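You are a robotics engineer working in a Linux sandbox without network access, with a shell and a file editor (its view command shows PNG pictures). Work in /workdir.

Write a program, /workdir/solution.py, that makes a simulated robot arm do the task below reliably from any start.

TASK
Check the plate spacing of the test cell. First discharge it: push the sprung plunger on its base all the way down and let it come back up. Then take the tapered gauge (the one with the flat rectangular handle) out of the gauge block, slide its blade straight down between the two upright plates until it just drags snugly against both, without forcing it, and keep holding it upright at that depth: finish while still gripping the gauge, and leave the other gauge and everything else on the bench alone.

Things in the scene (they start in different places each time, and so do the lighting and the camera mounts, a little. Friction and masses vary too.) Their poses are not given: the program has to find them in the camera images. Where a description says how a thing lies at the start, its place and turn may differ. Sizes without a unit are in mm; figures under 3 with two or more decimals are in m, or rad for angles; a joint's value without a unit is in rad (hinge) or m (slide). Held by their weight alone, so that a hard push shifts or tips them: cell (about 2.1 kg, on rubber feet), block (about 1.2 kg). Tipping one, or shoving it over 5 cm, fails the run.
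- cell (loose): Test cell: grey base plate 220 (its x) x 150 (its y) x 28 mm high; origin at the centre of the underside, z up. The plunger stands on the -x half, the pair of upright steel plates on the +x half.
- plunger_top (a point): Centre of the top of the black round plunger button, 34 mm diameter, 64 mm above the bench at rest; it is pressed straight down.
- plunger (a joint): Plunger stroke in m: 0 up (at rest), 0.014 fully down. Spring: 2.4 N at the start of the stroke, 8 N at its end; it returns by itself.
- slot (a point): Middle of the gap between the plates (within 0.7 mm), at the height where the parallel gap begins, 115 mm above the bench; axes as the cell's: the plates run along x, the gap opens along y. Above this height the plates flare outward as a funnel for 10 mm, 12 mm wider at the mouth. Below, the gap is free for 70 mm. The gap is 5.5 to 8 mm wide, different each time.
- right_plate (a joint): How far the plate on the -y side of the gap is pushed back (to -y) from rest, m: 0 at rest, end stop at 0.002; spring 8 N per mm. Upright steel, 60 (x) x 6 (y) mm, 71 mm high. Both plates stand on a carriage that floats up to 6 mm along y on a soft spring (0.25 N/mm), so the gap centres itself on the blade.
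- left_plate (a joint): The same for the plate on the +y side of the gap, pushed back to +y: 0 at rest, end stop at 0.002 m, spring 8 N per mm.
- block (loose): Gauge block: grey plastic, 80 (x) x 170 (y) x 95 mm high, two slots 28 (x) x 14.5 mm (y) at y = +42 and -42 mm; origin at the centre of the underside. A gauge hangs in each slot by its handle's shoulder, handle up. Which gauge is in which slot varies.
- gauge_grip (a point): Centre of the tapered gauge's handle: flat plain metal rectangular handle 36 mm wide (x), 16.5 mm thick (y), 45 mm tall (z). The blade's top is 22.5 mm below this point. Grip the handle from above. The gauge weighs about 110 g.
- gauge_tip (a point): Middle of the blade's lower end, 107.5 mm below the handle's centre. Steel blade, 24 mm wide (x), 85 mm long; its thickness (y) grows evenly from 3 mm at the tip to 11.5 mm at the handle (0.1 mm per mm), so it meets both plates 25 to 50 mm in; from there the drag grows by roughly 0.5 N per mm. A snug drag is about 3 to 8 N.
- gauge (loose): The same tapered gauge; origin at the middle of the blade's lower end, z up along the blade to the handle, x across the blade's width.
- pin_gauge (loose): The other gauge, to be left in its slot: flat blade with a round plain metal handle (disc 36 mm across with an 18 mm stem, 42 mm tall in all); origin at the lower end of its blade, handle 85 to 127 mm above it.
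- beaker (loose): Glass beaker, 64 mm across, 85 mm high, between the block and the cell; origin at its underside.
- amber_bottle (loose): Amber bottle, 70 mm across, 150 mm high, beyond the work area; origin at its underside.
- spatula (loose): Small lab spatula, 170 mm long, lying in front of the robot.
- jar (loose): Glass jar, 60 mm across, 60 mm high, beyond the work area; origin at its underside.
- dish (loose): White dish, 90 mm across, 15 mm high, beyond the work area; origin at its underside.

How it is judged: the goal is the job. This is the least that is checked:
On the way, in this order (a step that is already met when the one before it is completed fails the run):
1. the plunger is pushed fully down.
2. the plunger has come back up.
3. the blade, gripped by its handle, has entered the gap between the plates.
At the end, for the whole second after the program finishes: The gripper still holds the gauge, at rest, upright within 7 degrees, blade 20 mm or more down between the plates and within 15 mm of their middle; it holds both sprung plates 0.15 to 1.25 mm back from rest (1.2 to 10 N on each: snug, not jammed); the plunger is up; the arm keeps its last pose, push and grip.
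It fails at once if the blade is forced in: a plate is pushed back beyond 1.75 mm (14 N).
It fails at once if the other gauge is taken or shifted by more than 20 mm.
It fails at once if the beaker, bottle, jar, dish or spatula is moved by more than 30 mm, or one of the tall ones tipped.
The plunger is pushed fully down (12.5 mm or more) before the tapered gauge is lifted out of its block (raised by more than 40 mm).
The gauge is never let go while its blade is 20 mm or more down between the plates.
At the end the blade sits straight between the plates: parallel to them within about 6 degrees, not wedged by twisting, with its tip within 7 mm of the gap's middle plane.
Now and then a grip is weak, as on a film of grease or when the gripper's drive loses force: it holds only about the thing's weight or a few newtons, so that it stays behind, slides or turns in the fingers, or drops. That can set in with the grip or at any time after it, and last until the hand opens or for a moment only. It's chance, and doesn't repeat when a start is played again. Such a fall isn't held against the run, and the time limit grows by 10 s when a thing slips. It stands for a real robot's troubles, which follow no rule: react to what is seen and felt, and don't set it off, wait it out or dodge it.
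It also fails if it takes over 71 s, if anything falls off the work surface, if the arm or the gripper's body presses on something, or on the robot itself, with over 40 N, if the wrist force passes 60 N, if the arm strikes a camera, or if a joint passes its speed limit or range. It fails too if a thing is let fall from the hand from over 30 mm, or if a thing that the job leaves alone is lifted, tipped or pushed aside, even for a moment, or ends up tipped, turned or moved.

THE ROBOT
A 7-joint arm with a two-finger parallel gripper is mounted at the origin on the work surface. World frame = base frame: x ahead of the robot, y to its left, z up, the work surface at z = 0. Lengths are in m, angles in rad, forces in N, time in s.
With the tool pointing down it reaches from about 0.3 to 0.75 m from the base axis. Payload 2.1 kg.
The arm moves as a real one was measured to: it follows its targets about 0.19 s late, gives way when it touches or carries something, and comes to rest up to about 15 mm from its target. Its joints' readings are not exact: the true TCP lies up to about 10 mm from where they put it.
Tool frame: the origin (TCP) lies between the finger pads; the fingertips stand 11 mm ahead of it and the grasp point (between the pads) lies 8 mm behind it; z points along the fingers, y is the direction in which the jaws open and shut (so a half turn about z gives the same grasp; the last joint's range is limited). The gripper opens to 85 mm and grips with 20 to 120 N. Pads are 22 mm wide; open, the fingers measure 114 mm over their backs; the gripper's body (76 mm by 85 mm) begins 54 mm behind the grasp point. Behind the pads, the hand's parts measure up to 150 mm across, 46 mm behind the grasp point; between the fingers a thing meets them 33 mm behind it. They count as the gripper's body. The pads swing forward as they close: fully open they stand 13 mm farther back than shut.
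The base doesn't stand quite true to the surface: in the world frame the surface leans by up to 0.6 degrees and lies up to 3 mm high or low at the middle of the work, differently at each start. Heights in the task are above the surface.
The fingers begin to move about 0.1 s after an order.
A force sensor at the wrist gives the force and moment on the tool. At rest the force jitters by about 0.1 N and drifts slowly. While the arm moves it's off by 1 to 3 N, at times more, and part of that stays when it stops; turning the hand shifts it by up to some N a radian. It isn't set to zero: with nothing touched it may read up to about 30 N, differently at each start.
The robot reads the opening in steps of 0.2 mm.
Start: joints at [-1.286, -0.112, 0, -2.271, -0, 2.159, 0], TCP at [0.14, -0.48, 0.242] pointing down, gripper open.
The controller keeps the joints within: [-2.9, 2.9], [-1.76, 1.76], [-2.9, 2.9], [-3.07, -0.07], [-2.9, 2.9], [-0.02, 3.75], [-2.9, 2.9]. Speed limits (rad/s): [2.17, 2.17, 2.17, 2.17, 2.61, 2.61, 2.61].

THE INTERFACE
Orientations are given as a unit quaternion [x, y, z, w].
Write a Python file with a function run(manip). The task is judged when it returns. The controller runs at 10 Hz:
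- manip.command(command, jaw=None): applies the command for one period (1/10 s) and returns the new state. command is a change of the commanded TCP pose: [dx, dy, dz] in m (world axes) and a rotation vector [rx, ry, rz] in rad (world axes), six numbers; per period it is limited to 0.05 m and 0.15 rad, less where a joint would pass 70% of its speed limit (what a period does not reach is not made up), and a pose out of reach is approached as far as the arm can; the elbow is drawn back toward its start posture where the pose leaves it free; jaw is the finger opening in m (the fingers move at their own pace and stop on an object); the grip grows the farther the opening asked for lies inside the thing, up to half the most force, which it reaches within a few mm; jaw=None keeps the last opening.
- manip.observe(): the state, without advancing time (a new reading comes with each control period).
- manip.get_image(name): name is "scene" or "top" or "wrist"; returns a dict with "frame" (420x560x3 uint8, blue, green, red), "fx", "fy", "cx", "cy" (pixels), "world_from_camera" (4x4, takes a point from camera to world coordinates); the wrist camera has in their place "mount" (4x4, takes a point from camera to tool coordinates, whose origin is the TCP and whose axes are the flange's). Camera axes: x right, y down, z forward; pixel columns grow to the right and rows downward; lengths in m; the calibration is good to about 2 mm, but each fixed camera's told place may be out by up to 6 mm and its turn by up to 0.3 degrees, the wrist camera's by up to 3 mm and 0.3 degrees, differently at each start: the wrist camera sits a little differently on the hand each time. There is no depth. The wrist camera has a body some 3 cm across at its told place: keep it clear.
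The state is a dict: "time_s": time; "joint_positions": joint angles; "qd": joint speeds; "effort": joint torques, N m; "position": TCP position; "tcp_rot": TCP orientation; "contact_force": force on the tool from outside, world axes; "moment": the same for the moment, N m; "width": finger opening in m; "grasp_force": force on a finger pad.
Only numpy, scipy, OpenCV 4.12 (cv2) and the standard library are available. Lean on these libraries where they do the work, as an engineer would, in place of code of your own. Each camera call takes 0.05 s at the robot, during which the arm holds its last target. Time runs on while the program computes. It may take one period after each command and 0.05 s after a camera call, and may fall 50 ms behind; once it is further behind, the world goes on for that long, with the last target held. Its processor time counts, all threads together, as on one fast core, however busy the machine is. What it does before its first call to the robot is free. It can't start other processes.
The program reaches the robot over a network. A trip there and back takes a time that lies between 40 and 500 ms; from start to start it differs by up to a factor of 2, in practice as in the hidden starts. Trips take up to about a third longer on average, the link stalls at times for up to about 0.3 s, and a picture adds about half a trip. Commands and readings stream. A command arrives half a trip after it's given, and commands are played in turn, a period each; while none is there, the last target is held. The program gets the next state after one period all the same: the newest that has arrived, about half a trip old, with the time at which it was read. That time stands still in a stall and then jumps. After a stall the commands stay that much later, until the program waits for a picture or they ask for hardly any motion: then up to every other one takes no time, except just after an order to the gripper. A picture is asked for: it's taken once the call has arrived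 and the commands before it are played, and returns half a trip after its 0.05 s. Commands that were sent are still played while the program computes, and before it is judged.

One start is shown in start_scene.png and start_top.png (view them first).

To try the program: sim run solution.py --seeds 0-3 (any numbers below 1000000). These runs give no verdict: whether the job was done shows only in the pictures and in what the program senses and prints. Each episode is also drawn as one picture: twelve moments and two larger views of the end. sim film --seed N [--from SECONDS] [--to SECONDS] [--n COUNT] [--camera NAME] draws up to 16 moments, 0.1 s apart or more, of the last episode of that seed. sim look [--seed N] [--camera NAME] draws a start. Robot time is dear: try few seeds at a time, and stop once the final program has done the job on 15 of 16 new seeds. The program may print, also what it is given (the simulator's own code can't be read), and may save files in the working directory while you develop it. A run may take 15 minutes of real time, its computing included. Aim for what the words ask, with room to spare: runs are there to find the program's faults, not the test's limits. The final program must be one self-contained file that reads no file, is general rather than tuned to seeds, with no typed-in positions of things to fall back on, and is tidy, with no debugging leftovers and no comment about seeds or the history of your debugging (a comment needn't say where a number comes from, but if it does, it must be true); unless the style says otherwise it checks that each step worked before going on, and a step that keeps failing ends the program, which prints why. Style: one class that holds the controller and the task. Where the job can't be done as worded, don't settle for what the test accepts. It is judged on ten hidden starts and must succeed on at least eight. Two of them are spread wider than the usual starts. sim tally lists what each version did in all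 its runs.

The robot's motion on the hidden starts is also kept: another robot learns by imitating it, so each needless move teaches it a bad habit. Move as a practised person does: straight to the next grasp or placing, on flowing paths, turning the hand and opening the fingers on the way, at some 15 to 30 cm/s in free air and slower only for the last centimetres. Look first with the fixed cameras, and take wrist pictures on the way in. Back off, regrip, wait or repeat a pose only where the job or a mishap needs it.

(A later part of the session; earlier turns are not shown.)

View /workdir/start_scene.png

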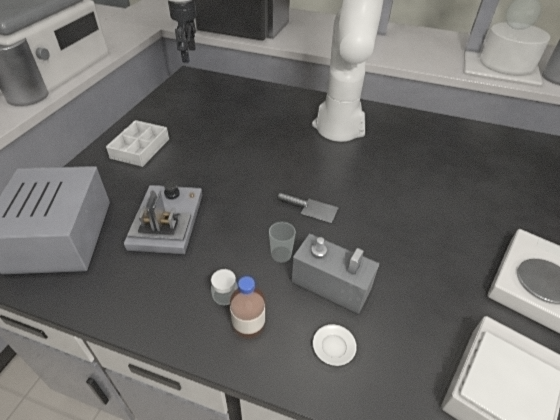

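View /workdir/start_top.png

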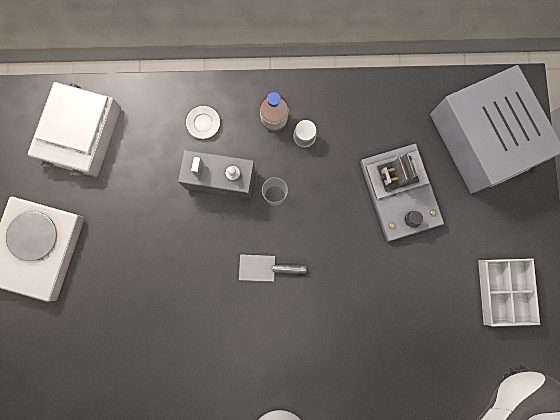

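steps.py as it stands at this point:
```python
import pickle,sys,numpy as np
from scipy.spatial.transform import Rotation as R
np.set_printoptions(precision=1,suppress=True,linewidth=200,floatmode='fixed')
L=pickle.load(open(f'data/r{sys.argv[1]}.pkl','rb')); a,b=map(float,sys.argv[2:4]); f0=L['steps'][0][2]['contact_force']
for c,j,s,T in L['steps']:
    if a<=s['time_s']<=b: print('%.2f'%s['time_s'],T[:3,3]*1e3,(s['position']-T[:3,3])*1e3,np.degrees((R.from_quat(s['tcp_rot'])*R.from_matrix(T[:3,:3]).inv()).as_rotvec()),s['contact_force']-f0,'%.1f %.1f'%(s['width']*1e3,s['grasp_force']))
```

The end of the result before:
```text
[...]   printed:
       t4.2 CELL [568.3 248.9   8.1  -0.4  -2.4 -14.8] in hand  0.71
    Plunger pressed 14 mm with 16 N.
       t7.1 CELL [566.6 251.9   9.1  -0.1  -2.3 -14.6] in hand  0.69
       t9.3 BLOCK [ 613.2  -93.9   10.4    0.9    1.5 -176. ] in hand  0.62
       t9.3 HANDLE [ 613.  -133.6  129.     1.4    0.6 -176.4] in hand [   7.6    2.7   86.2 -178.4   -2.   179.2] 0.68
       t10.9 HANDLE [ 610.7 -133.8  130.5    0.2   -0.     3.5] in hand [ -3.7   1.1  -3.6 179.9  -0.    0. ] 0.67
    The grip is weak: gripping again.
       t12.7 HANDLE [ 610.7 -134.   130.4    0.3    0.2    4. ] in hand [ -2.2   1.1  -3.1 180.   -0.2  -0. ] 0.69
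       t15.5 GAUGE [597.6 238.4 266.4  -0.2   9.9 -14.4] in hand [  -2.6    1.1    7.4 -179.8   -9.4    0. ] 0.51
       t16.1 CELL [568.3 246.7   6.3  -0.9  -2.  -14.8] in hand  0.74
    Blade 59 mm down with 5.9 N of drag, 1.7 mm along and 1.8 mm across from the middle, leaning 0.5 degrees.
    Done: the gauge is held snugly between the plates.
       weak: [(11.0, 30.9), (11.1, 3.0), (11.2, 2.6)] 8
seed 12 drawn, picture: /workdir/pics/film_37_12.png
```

```bash
cd /workdir; python3 steps.py 12 3.2 21; cat > t6.py <<'E'
import pickle,cv2,numpy as np
ims=[]
for sd in (1,2,3,9,11,22,5,7,12):
    L=pickle.load(open(f'data/r{sd}.pkl','rb')); W=[p for p in L['pics'] if p[0]=='wrist' and .012<p[3]['width']<.018]
    if sd==12: W=W[1:]
    def prof(p):
        g=np.log(cv2.cvtColor(p[1]['frame'],cv2.COLOR_BGR2GRAY).astype(np.float32)+40)[:,280:315].mean(1)
        d=np.gradient(g); return np.tanh(d/.02).astype(np.float32)
    ref=prof(W[0])[290:415]; o=[]
    for p in W[1:]:
        c=cv2.matchTemplate(prof(p)[260:420,None],ref[:,None],cv2.TM_CCOEFF_NORMED).ravel(); o.append('%.2f@%d (%.2f)'%(c[29:32].max(),c.argmax()-30,c[:24].max()))
    print(sd,o)
E
python3 t6.py
```

```text
3.21 [445.4 117.4 232.3] [-28.4 -63.8   4.6] [-0.7 -0.3 -4.4] [ 0.0 -2.4  0.1] 0.0 0.0
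3.31 [452.6 144.4 231.8] [-28.2 -63.3   4.7] [-0.2 -0.4 -3.9] [ 0.6 -0.7  0.3] 0.0 0.0
3.41 [459.9 171.4 230.5] [-28.1 -63.9   5.6] [-0.0 -0.4 -3.2] [ 1.4 -0.7  0.6] 0.0 0.0
3.51 [467.2 198.4 228.2] [-27.8 -65.0   7.4] [-0.1 -0.4 -2.4] [-0.6 -1.2  0.3] 0.0 0.0
3.61 [474.4 225.1 224.1] [-27.5 -65.9  10.6] [-0.2 -0.4 -1.6] [ 0.5 -0.8  0.2] 0.0 0.0
3.71 [481.4 251.2 216.7] [-26.8 -66.4  16.2] [-0.3 -0.5 -0.7] [ 0.9 -1.3  1.1] 0.0 0.0
3.81 [486.9 271.7 201.6] [-24.7 -61.4  28.1] [-0.4 -0.5 -0.1] [-0.3 -1.6  0.4] 0.0 0.0
3.91 [487.6 274.3 180.8] [-17.7 -39.4  42.7] [-0.4 -0.6  0.2] [ 1.4  1.0 -0.0] 0.0 0.0
4.01 [487.6 274.3 164.7] [-11.3 -18.2  46.5] [-0.2 -0.6  0.3] [2.8 1.9 2.7] 0.0 0.0
4.11 [487.6 274.3 154.4] [-7.8 -6.5 37.7] [ 0.1 -0.2  0.4] [1.0 1.8 0.9] 0.0 0.0
4.37 [489.6 272.5 142.6] [-4.9 -4.5  7.6] [0.5 1.3 0.1] [ 1.2 -0.7 -1.6] 0.0 0.0
4.47 [491.4 270.9 130.9] [-5.4 -4.0 15.3] [0.5 1.3 0.0] [ 0.7 -0.8  0.5] 0.0 0.0
4.58 [492.7 269.7 119.0] [-3.9 -3.9 24.2] [ 0.4  0.9 -0.0] [ 1.1 -1.4  1.2] 0.0 0.0
4.67 [493.3 269.2 107.1] [-1.3 -3.7 29.9] [ 0.3  0.4 -0.0] [ 0.9 -0.7  0.3] 0.0 0.0
4.78 [493.3 269.2  97.4] [ 1.0 -3.1 29.7] [ 0.2  0.2 -0.1] [ 1.8 -0.6  0.7] 0.0 0.0
4.88 [493.3 269.2  92.0] [ 2.0 -2.1 22.7] [ 0.2  0.2 -0.1] [ 1.2 -0.7  0.6] 0.0 0.0
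4.97 [493.3 269.2  87.0] [ 1.8 -0.9 15.7] [ 0.2  0.3 -0.1] [ 1.1 -1.0  0.1] 0.0 0.0
5.08 [493.3 269.2  82.0] [ 1.3  0.1 11.4] [ 0.2  0.5 -0.0] [ 0.9 -1.4 -0.7] 0.0 0.0
5.17 [493.3 269.2  77.9] [1.1 0.8 9.3] [ 0.2  0.5 -0.0] [ 0.7  0.0 -0.0] 0.0 0.0
5.28 [493.3 269.2  72.9] [ 1.2  1.2 10.1] [ 0.1  0.4 -0.0] [ 1.2 -1.0  0.1] 0.0 0.0
5.38 [493.3 269.2  67.9] [ 1.3  1.2 11.5] [ 0.1  0.2 -0.0] [ 0.1 -0.6  2.2] 0.0 1.1
5.47 [493.3 269.2  62.9] [ 1.2  1.2 14.0] [-0.0  0.1  0.0] [-1.0 -1.1  3.7] 0.0 1.6
5.57 [493.3 269.2  57.9] [ 1.1  1.3 17.0] [-0.1 -0.1  0.1] [-0.6 -0.7  4.3] 0.0 2.0
5.67 [493.3 269.2  55.9] [ 1.1  1.3 16.1] [-0.2 -0.3  0.1] [-1.0 -1.2  4.5] 0.0 2.6
5.77 [493.3 269.2  53.9] [ 1.1  1.4 15.4] [-0.2 -0.4  0.2] [-1.2 -0.7  6.2] 0.0 3.1
5.88 [493.3 269.2  51.9] [ 1.2  1.4 15.1] [-0.4 -0.5  0.2] [-1.4 -1.2  7.3] 0.0 3.5
5.97 [493.3 269.2  49.9] [ 1.1  1.5 15.9] [-0.5 -0.5  0.3] [-2.2 -1.1  9.9] 0.0 5.2
6.08 [493.3 269.2  47.9] [ 1.1  1.6 17.7] [-0.6 -0.6  0.4] [-3.9 -1.9 14.1] 0.0 6.9
6.17 [493.3 269.2  47.9] [ 1.1  1.6 17.7] [-0.8 -0.7  0.5] [-4.6 -1.8 16.0] 0.0 7.8
6.27 [493.3 269.2  53.9] [ 1.1  1.7 11.7] [-0.9 -0.8  0.5] [-4.7 -2.0 15.8] 0.0 7.8
6.38 [493.3 269.2  65.9] [ 1.1  1.7 -0.2] [-0.9 -0.8  0.4] [-3.6 -1.9 12.8] 0.0 6.2
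6.47 [493.3 269.2  80.9] [  1.1   1.8 -14.9] [-0.9 -0.8  0.1] [-1.9 -1.6  7.5] -0.0 3.7
6.57 [493.3 269.2  94.9] [  1.7   2.1 -27.2] [-0.7 -0.8 -0.2] [-4.4 -3.0  5.7] -0.0 3.4
6.67 [493.3 269.2 112.9] [  3.0   2.3 -38.4] [-0.5 -1.0 -0.5] [-2.2 -2.1  3.7] -0.0 2.0
6.78 [493.3 269.2 130.9] [  4.7   2.6 -45.9] [-0.3 -1.3 -0.6] [ 0.9 -0.8  0.9] -0.0 0.0
6.88 [493.3 269.2 148.9] [  6.6   2.5 -50.3] [-0.1 -1.5 -0.6] [ 1.3 -0.3 -0.3] 0.0 0.0
6.97 [493.3 269.2 164.9] [  7.6   2.0 -49.5] [-0.1 -1.4 -0.6] [ 1.7 -0.1 -0.5] 0.0 0.0
7.20 [493.3 269.2 186.9] [  7.3   1.0 -32.3] [-0.1 -1.5 -0.5] [ 0.1 -1.3  2.7] 0.0 0.0
7.30 [493.4 268.9 214.9] [  5.6   0.9 -51.0] [-0.2 -1.5 -0.6] [ 0.4 -1.8 -0.0] 7.2 0.0
7.40 [497.0 257.3 239.3] [  0.2  11.9 -64.1] [-0.4 -1.0 -1.1] [ 1.2 -1.4 -0.2] 22.0 0.0
7.50 [504.4 233.4 251.1] [ -7.1  34.2 -56.3] [-0.5 -0.6 -1.8] [ 1.5 -0.0 -0.3] 37.0 0.0
7.60 [512.7 206.9 254.3] [-12.2  52.9 -34.9] [-0.5 -0.6 -2.4] [1.4 0.0 3.0] 45.9 0.0
7.70 [521.0 180.1 254.4] [-14.8  62.2 -14.5] [-0.5 -0.9 -3.0] [1.8 0.6 2.4] 45.9 0.0
7.80 [529.3 153.4 254.4] [-15.3  63.5  -3.1] [-0.5 -1.1 -3.6] [0.6 0.8 2.0] 45.9 0.0
7.90 [537.6 126.7 254.4] [-14.0  61.3   0.3] [-0.5 -1.0 -4.1] [ 1.3 -0.9  0.7] 45.9 0.0
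8.00 [546.0  99.9 254.4] [-13.7  58.2  -0.9] [-0.5 -0.8 -4.4] [ 1.4 -1.3 -1.2] 45.9 0.0
8.10 [554.3  73.2 254.4] [-15.4  55.8  -2.3] [-0.5 -0.6 -4.6] [-0.3 -1.1  0.1] 45.9 0.0
8.20 [562.6  46.4 254.4] [-18.0  54.9  -3.1] [-0.5 -0.4 -4.6] [ 2.2 -0.6 -0.8] 45.9 0.0
8.30 [570.9  19.7 254.4] [-21.7  54.8  -4.0] [-0.5 -0.3 -4.3] [ 1.0 -2.2 -0.7] 45.9 0.0
8.40 [579.2  -7.0 254.4] [-24.4  55.2  -4.1] [-0.4 -0.3 -4.0] [ 0.8 -1.4  0.7] 45.9 0.0
8.50 [587.6 -33.8 254.4] [-25.9  55.8  -3.6] [-0.4 -0.4 -3.5] [ 1.4 -0.8  0.4] 45.9 0.0
8.60 [595.9 -60.5 254.4] [-26.8  56.5  -2.8] [-0.3 -0.4 -2.8] [ 0.8 -2.0 -0.4] 45.9 0.0
8.70 [604.2 -87.2 253.2] [-27.2  57.1  -1.0] [-0.3 -0.4 -2.0] [ 1.2 -1.2  0.3] 45.9 0.0
8.80 [ 612.2 -112.9  247.5] [-27.1  56.8   5.0] [-0.3 -0.4 -1.2] [ 1.7 -1.0  0.2] 45.9 0.0
8.90 [ 617.1 -128.6  233.5] [-23.7  46.6  18.4] [-0.3 -0.3 -0.8] [ 0.8 -2.3  1.2] 45.9 0.0
8.99 [ 617.4 -129.7  216.5] [-16.6  25.3  31.8] [-0.2 -0.3 -0.6] [ 1.9 -1.8  1.5] 45.9 0.0
9.10 [ 617.4 -129.7  204.5] [-11.7   5.8  32.8] [-0.1  0.2 -0.6] [ 2.6 -3.1  1.1] 45.9 0.0
9.19 [ 617.4 -129.7  199.4] [-10.9  -1.5  23.6] [ 0.1  1.1 -0.6] [ 1.3 -3.0  0.1] 45.9 0.0
9.42 [ 616.2 -130.8  190.5] [-5.9  2.0  4.1] [ 0.1  2.0 -0.1] [ 0.9 -0.9 -0.7] 45.9 0.0
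9.52 [ 615.0 -131.8  181.7] [-3.3  5.0  9.4] [0.1 2.0 0.1] [ 1.6 -1.0 -0.0] 45.9 0.0
9.62 [ 614.1 -132.7  172.7] [ 0.3  6.2 16.2] [0.0 1.6 0.1] [ 2.3 -0.9  0.6] 45.9 0.0
9.72 [ 613.4 -133.2  163.8] [ 3.2  5.8 20.6] [-0.1  1.0  0.0] [ 2.2 -1.2  0.5] 45.9 0.0
9.82 [ 613.1 -133.5  154.8] [ 3.9  4.3 21.8] [-0.1  0.7 -0.1] [ 1.5 -0.8  0.3] 45.9 0.0
9.92 [ 613.0 -133.6  145.8] [ 3.1  2.3 21.4] [-0.1  0.6 -0.2] [ 0.9 -1.5  0.1] 45.9 0.0
10.02 [ 613.0 -133.6  136.8] [ 1.9  0.6 20.5] [-0.1  0.5 -0.2] [ 0.9 -1.5  0.8] 45.9 0.0
10.12 [ 613.0 -133.6  131.5] [ 0.9 -0.1 16.3] [-0.0  0.5 -0.2] [ 1.8 -1.5 -0.3] 45.9 0.0
10.22 [ 613.0 -133.6  129.5] [ 0.3 -0.2  9.6] [-0.0  0.4 -0.1] [ 1.6 -1.3 -0.8] 45.9 0.0
10.32 [ 613.0 -133.6  127.5] [-0.0  0.2  4.9] [ 0.0  0.4 -0.1] [ 2.3 -1.2 -0.4] 45.9 0.0
10.42 [ 613.0 -133.6  127.0] [0.0 0.7 1.6] [ 0.1  0.4 -0.1] [ 1.3 -1.1 -0.0] 45.9 0.0
10.52 [ 613.0 -133.6  127.0] [0.3 1.0 0.0] [ 0.1  0.2 -0.1] [ 1.2 -1.0 -0.2] 45.9 0.0
10.62 [ 613.0 -133.6  127.0] [ 0.7  1.2 -0.2] [ 0.2  0.1 -0.1] [ 1.3 -1.1  0.0] 39.0 0.0
10.72 [ 613.0 -133.6  127.0] [ 1.1  1.1 -0.1] [ 0.2  0.0 -0.1] [ 1.4 -1.3  0.4] 24.0 0.0
10.82 [ 613.0 -133.6  127.0] [ 1.3  1.1 -0.1] [ 0.3 -0.0 -0.1] [ 0.8 -0.8  3.6] 15.7 59.0
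11.03 [ 614.3 -132.5  132.9] [ 0.0 -0.1 -6.0] [ 0.1 -0.0 -0.0] [ 1.0 -1.5  0.7] 16.1 30.9
11.13 [ 614.3 -132.5  144.9] [  0.0  -0.1 -18.1] [ 0.1 -0.0 -0.1] [ 1.4 -1.4  0.2] 16.4 3.0
11.23 [ 614.3 -132.5  138.9] [  0.4  -0.1 -11.3] [ 0.2 -0.1 -0.1] [ 1.0 -1.2 -0.7] 16.4 2.6
11.33 [ 614.3 -132.5  132.5] [ 1.7 -0.1 -1.5] [ 0.1 -0.4 -0.1] [ 1.1 -1.1 -0.1] 16.4 2.3
11.43 [ 614.3 -132.5  129.8] [ 2.4 -0.0  3.0] [ 0.2 -0.6 -0.1] [ 1.6 -1.6  1.0] 16.4 2.2
11.53 [ 614.3 -132.5  127.8] [ 2.2 -0.1  4.9] [ 0.2 -0.6 -0.1] [ 1.6 -1.6  0.3] 16.4 2.2
11.63 [ 614.3 -132.5  126.9] [ 2.0 -0.1  5.5] [ 0.3 -0.6 -0.1] [ 1.6 -1.8  0.5] 16.4 2.4
11.73 [ 614.3 -132.5  126.9] [1.3 0.1 4.9] [ 0.3 -0.5 -0.1] [ 1.4 -1.5  0.6] 16.4 2.6
11.82 [ 614.3 -132.5  126.9] [0.7 0.3 4.1] [ 0.4 -0.4 -0.1] [ 1.4 -1.8  0.3] 16.4 2.7
11.93 [ 614.3 -132.5  126.9] [0.2 0.9 3.2] [ 0.4 -0.4 -0.1] [ 1.5 -1.0  0.2] 23.5 0.0
12.03 [ 614.3 -132.5  126.9] [-0.1  2.0  2.3] [ 0.5 -0.3  0.0] [ 1.3 -1.2  0.4] 38.5 0.0
12.13 [ 613.0 -133.6  127.0] [1.0 3.8 1.3] [ 0.8 -0.2  0.0] [ 1.6 -1.0  0.3] 45.9 0.0
12.23 [ 613.0 -133.6  127.0] [0.7 3.5 0.7] [ 0.6 -0.1  0.2] [ 1.2 -1.1 -0.1] 45.9 0.0
12.33 [ 613.0 -133.6  127.0] [0.2 2.4 0.4] [ 0.4 -0.0  0.3] [ 1.4 -1.1 -0.1] 39.0 0.0
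12.43 [ 613.0 -133.6  127.0] [-0.1  1.3  0.3] [0.3 0.0 0.4] [ 1.1 -1.2 -0.1] 24.0 0.0
12.53 [ 613.0 -133.6  127.0] [-0.2  0.8  0.3] [0.3 0.0 0.4] [ 1.8 -0.5  3.3] 15.7 59.0
12.74 [ 612.8 -132.8  133.3] [-0.0  0.0 -6.0] [-0.0  0.0  0.1] [ 1.3 -0.7  3.3] 15.7 59.0
12.85 [ 612.8 -132.8  145.3] [  0.1   0.0 -17.9] [-0.0 -0.0  0.1] [ 0.7 -0.8  1.9] 15.7 59.0
12.88 [ 612.8 -132.8  161.3] [  0.1   0.0 -33.9] [-0.0 -0.0  0.1] [ 1.1 -0.7  0.8] 15.7 58.9
13.05 [ 612.8 -132.8  177.3] [  2.1  -0.5 -45.5] [-0.1 -0.3  0.2] [ 2.2 -1.2 -1.9] 15.7 58.6
13.15 [ 612.8 -132.8  193.3] [  2.3  -0.7 -51.8] [-0.1 -0.2  0.2] [ 0.6 -1.1 -2.8] 15.7 58.5
13.25 [ 612.8 -132.8  202.3] [  2.2  -0.9 -45.6] [-0.1 -0.2  0.3] [ 1.6 -2.5 -1.7] 15.7 58.5
13.52 [ 612.8 -132.8  217.3] [  0.7  -0.6 -23.5] [ 0.0 -0.5  0.3] [ 0.4 -1.8 -0.4] 15.7 58.5
13.62 [ 612.8 -132.8  238.3] [  0.5  -0.4 -40.5] [ 0.0 -0.6  0.3] [ 1.2 -1.1 -1.5] 15.7 58.5
13.72 [ 612.8 -130.5  265.1] [  0.8  -2.4 -60.8] [ 0.1 -0.4  0.4] [ 0.2 -1.9 -2.1] 15.7 58.5
13.81 [ 612.7 -113.6  286.5] [  1.5 -18.9 -69.3] [ 0.1 -0.1  0.6] [ 1.3 -1.6 -2.2] 15.7 58.5
13.92 [612.5 -86.9 293.9] [  3.5 -42.8 -51.6] [ 0.2 -0.1  1.4] [ 1.3 -2.1 -0.2] 15.7 58.5
14.02 [612.4 -58.9 294.3] [  4.8 -60.0 -26.9] [ 0.4 -0.4  2.5] [ 3.0 -2.9  0.5] 15.7 58.5
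14.12 [612.2 -30.9 294.3] [  5.1 -66.8  -9.3] [ 0.6 -0.7  3.5] [ 2.1 -1.9  0.8] 15.7 58.5
14.22 [612.0  -2.9 294.3] [  6.1 -65.9  -1.3] [ 0.6 -0.8  4.6] [ 4.1 -1.4  0.3] 15.7 58.5
14.32 [611.9  25.1 294.3] [  7.1 -62.2  -1.0] [ 0.6 -0.6  5.4] [ 0.2 -2.1  0.3] 15.7 58.6
14.42 [611.7  53.1 294.3] [  6.1 -59.0  -4.1] [ 0.6 -0.2  5.8] [ 1.5 -1.9 -1.7] 15.7 58.6
14.52 [611.6  81.1 294.3] [  4.2 -57.7  -6.4] [0.5 0.2 5.9] [ 1.3 -0.1 -0.7] 15.7 58.6
14.62 [611.4 109.1 294.3] [  2.3 -58.0  -6.8] [0.4 0.3 5.6] [ 1.5 -0.8  0.3] 15.7 58.6
14.72 [611.2 137.1 294.3] [ -0.4 -58.8  -6.7] [0.3 0.3 4.9] [ 1.2  0.6 -1.2] 15.7 58.6
14.82 [611.1 165.1 294.3] [ -4.0 -59.9  -6.3] [0.3 0.3 3.9] [ 1.4 -1.5 -0.6] 15.7 58.6
14.92 [610.9 193.1 294.2] [ -6.7 -60.7  -5.0] [0.2 0.1 2.6] [-0.3 -1.8 -0.8] 15.7 58.6
15.02 [610.8 216.5 292.4] [ -8.6 -56.8  -1.8] [ 0.1 -0.1  1.5] [ 1.2 -2.5 -2.7] 15.7 58.6
15.12 [610.7 234.0 287.4] [ -9.6 -47.5   3.9] [ 0.1 -0.2  0.9] [-0.1  0.0 -1.1] 15.7 58.6
15.22 [610.6 239.7 276.5] [ -9.9 -29.1  13.9] [ 0.1 -0.2  0.7] [ 1.2  0.2 -0.9] 15.7 58.6
15.32 [610.6 239.7 268.0] [ -9.6 -10.8  18.1] [ 0.0 -0.1  0.6] [ 1.8  0.5 -0.2] 15.7 58.6
15.42 [610.6 239.7 264.3] [-10.1  -1.4  13.3] [-0.2  0.4  0.5] [ 1.1  0.8 -1.7] 15.7 58.6
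15.70 [610.6 239.7 259.3] [-8.0 -3.5 -0.6] [-0.7  1.8  0.1] [ 1.1 -1.5 -1.4] 15.7 58.7
15.80 [610.6 239.7 254.3] [-6.8 -4.4  3.9] [-0.7  1.7 -0.0] [ 0.7 -1.0 -0.8] 15.7 58.7
15.90 [610.6 239.7 249.3] [-4.8 -4.6  8.3] [-0.6  1.4 -0.1] [ 0.8 -0.9 -0.4] 15.7 58.7
16.00 [610.6 239.7 246.3] [-1.6 -4.0  9.6] [-0.4  1.0 -0.2] [ 1.3 -0.7 -0.1] 15.7 58.6
16.27 [611.0 239.2 242.4] [ 2.5 -0.9  5.4] [-0.2  0.5 -0.1] [ 0.9 -1.0 -0.5] 15.7 58.6
16.38 [611.4 238.7 238.4] [2.5 0.0 8.2] [-0.2  0.5 -0.1] [ 1.3 -1.0 -0.4] 15.7 58.6
16.48 [611.6 238.4 234.4] [ 2.6  0.2 10.5] [-0.2  0.3 -0.1] [ 1.1 -0.8 -0.8] 15.7 58.6
16.57 [611.7 238.3 230.4] [ 2.4  0.1 11.3] [-0.2  0.2 -0.1] [ 1.0 -0.0 -0.5] 15.7 58.6
16.68 [611.7 238.2 226.4] [ 1.9 -0.3 11.2] [-0.3  0.1 -0.1] [ 1.0 -1.2 -0.6] 15.7 58.6
16.77 [611.8 238.2 222.4] [ 1.4 -0.6 11.0] [-0.3  0.1 -0.1] [ 0.8 -1.0 -0.5] 15.7 58.6
16.88 [611.8 238.2 218.4] [ 0.9 -0.9 10.3] [-0.4  0.0 -0.1] [ 0.5 -1.0 -0.2] 15.7 58.6
16.98 [611.8 238.2 214.4] [ 0.5 -1.0 10.0] [-0.4 -0.0 -0.1] [ 0.3 -1.2 -0.4] 15.7 58.6
17.07 [611.8 238.2 210.4] [ 0.4 -1.1  9.9] [-0.4 -0.1 -0.1] [ 0.6 -1.4 -0.5] 15.7 58.6
17.18 [611.8 238.2 206.5] [ 0.3 -1.1  9.9] [-0.4 -0.1 -0.1] [ 1.0 -1.1 -0.8] 15.7 58.6
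17.27 [611.8 238.2 204.0] [ 0.3 -1.1  8.4] [-0.5 -0.2 -0.1] [ 1.0 -1.1 -0.8] 15.7 58.6
17.38 [611.8 238.2 201.5] [ 0.4 -1.1  7.1] [-0.5 -0.2 -0.1] [ 0.7 -0.5 -0.5] 15.7 58.6
17.48 [611.8 238.2 199.0] [ 0.5 -1.1  6.4] [-0.5 -0.2 -0.1] [ 0.6 -0.8 -0.5] 15.7 58.6
17.57 [611.8 238.2 196.5] [ 0.6 -1.1  6.5] [-0.5 -0.2 -0.1] [ 1.2 -0.5 -0.5] 15.7 58.6
17.68 [611.8 238.2 194.0] [ 0.6 -0.9  6.5] [-0.5 -0.2 -0.1] [ 0.6 -1.0 -0.6] 15.7 58.6
17.77 [611.8 238.2 191.5] [ 0.5 -0.7  6.9] [-0.4 -0.2 -0.1] [ 0.3 -1.1 -0.7] 15.7 58.6
17.88 [611.8 238.2 189.0] [ 0.4 -0.5  6.8] [-0.3 -0.2 -0.2] [ 0.6 -1.0 -0.8] 15.7 58.6
17.97 [611.8 238.2 186.5] [ 0.2 -0.4  7.0] [-0.3 -0.1 -0.3] [ 1.3 -0.9  0.3] 15.7 58.6
18.07 [611.8 238.2 184.0] [ 0.1 -0.2  6.6] [-0.2 -0.1 -0.3] [ 0.6 -0.8 -0.5] 15.7 58.6
18.18 [611.8 238.2 181.5] [ 0.0 -0.2  6.5] [-0.1 -0.1 -0.3] [ 1.3 -1.1 -0.6] 15.7 58.6
18.27 [611.8 238.2 179.0] [-0.0 -0.1  6.3] [-0.1 -0.0 -0.2] [ 1.3 -0.5 -0.7] 15.7 58.6
18.38 [611.8 238.2 176.5] [ 0.0 -0.0  6.2] [-0.1 -0.0 -0.2] [ 1.1 -0.8 -0.7] 15.7 58.6
18.48 [611.8 238.2 174.0] [ 0.1 -0.0  6.3] [-0.0 -0.0 -0.1] [ 0.9 -0.5  0.2] 15.7 58.6
18.57 [611.8 238.2 171.5] [0.3 0.1 7.0] [ 0.0 -0.1 -0.0] [ 0.7 -1.1  1.0] 15.7 58.6
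18.68 [611.8 238.2 169.0] [0.4 0.3 8.2] [ 0.0 -0.1 -0.0] [ 0.6 -1.2  1.5] 15.7 58.7
18.77 [611.8 238.2 166.6] [0.5 0.4 9.4] [ 0.1 -0.2  0.0] [ 0.9 -0.8  2.1] 15.7 58.7
18.88 [611.8 238.2 164.6] [ 0.6  0.4 10.1] [ 0.1 -0.2  0.0] [ 0.7 -0.9  2.7] 15.7 58.8
18.97 [611.8 238.2 162.7] [ 0.7  0.4 10.6] [ 0.1 -0.2  0.0] [ 0.9 -0.7  3.4] 15.7 58.9
19.07 [611.8 238.2 161.2] [ 0.9  0.4 10.7] [ 0.1 -0.3  0.0] [ 0.4 -1.0  3.8] 15.7 59.0
19.18 [611.8 238.2 159.8] [ 1.0  0.5 11.0] [ 0.1 -0.3  0.0] [ 0.4 -0.7  4.3] 15.7 59.1
19.27 [611.8 238.2 158.7] [ 1.1  0.7 11.4] [ 0.2 -0.3  0.0] [ 0.4 -1.0  4.6] 15.7 59.1
19.37 [611.8 238.2 157.8] [ 1.1  0.7 11.8] [ 0.2 -0.4  0.0] [ 0.5 -0.7  5.0] 15.7 59.2
19.48 [611.8 238.2 157.8] [ 1.2  0.8 11.2] [ 0.2 -0.4  0.0] [ 0.4 -0.9  5.2] 15.7 59.2
19.57 [611.8 238.2 157.8] [ 1.3  0.8 10.9] [ 0.2 -0.4  0.0] [ 0.2 -1.1  5.4] 15.7 59.2
19.68 [611.8 238.2 157.8] [ 1.3  0.8 10.8] [ 0.2 -0.4  0.0] [ 0.2 -0.7  5.4] 15.7 59.3
19.77 [611.8 238.2 157.8] [ 1.3  0.9 10.7] [ 0.2 -0.4  0.0] [ 0.3 -0.8  5.5] 15.7 59.3
19.88 [611.8 238.2 157.8] [ 1.3  0.9 10.8] [ 0.2 -0.4  0.0] [ 0.2 -0.9  5.3] 15.7 59.3
19.98 [611.8 238.2 157.8] [ 1.3  0.9 10.7] [ 0.2 -0.4  0.0] [ 0.3 -1.0  5.4] 15.7 59.3
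1 ['0.64@0 (0.27)', '0.63@0 (0.19)', '0.59@0 (0.27)']
2 ['0.60@0 (0.07)', '0.62@0 (0.11)', '0.59@0 (0.14)']
3 ['0.70@0 (0.30)', '0.75@0 (0.27)', '0.39@0 (0.21)']
9 ['0.50@0 (0.23)', '0.49@0 (0.35)', '0.47@0 (0.33)']
11 ['0.77@0 (0.26)', '0.77@0 (0.28)', '0.69@0 (0.27)']
22 ['0.75@0 (0.19)', '0.71@0 (0.21)', '0.67@0 (0.21)']
5 ['0.91@0 (0.42)', '0.56@0 (0.32)', '0.60@0 (0.29)', '0.84@0 (0.20)']
7 ['0.99@0 (0.19)', '0.96@0 (0.18)', '0.96@0 (0.21)', '0.89@0 (0.20)']
12 ['0.94@0 (0.16)', '0.66@0 (0.15)', '0.68@0 (0.13)', '0.58@0 (0.31)']
```

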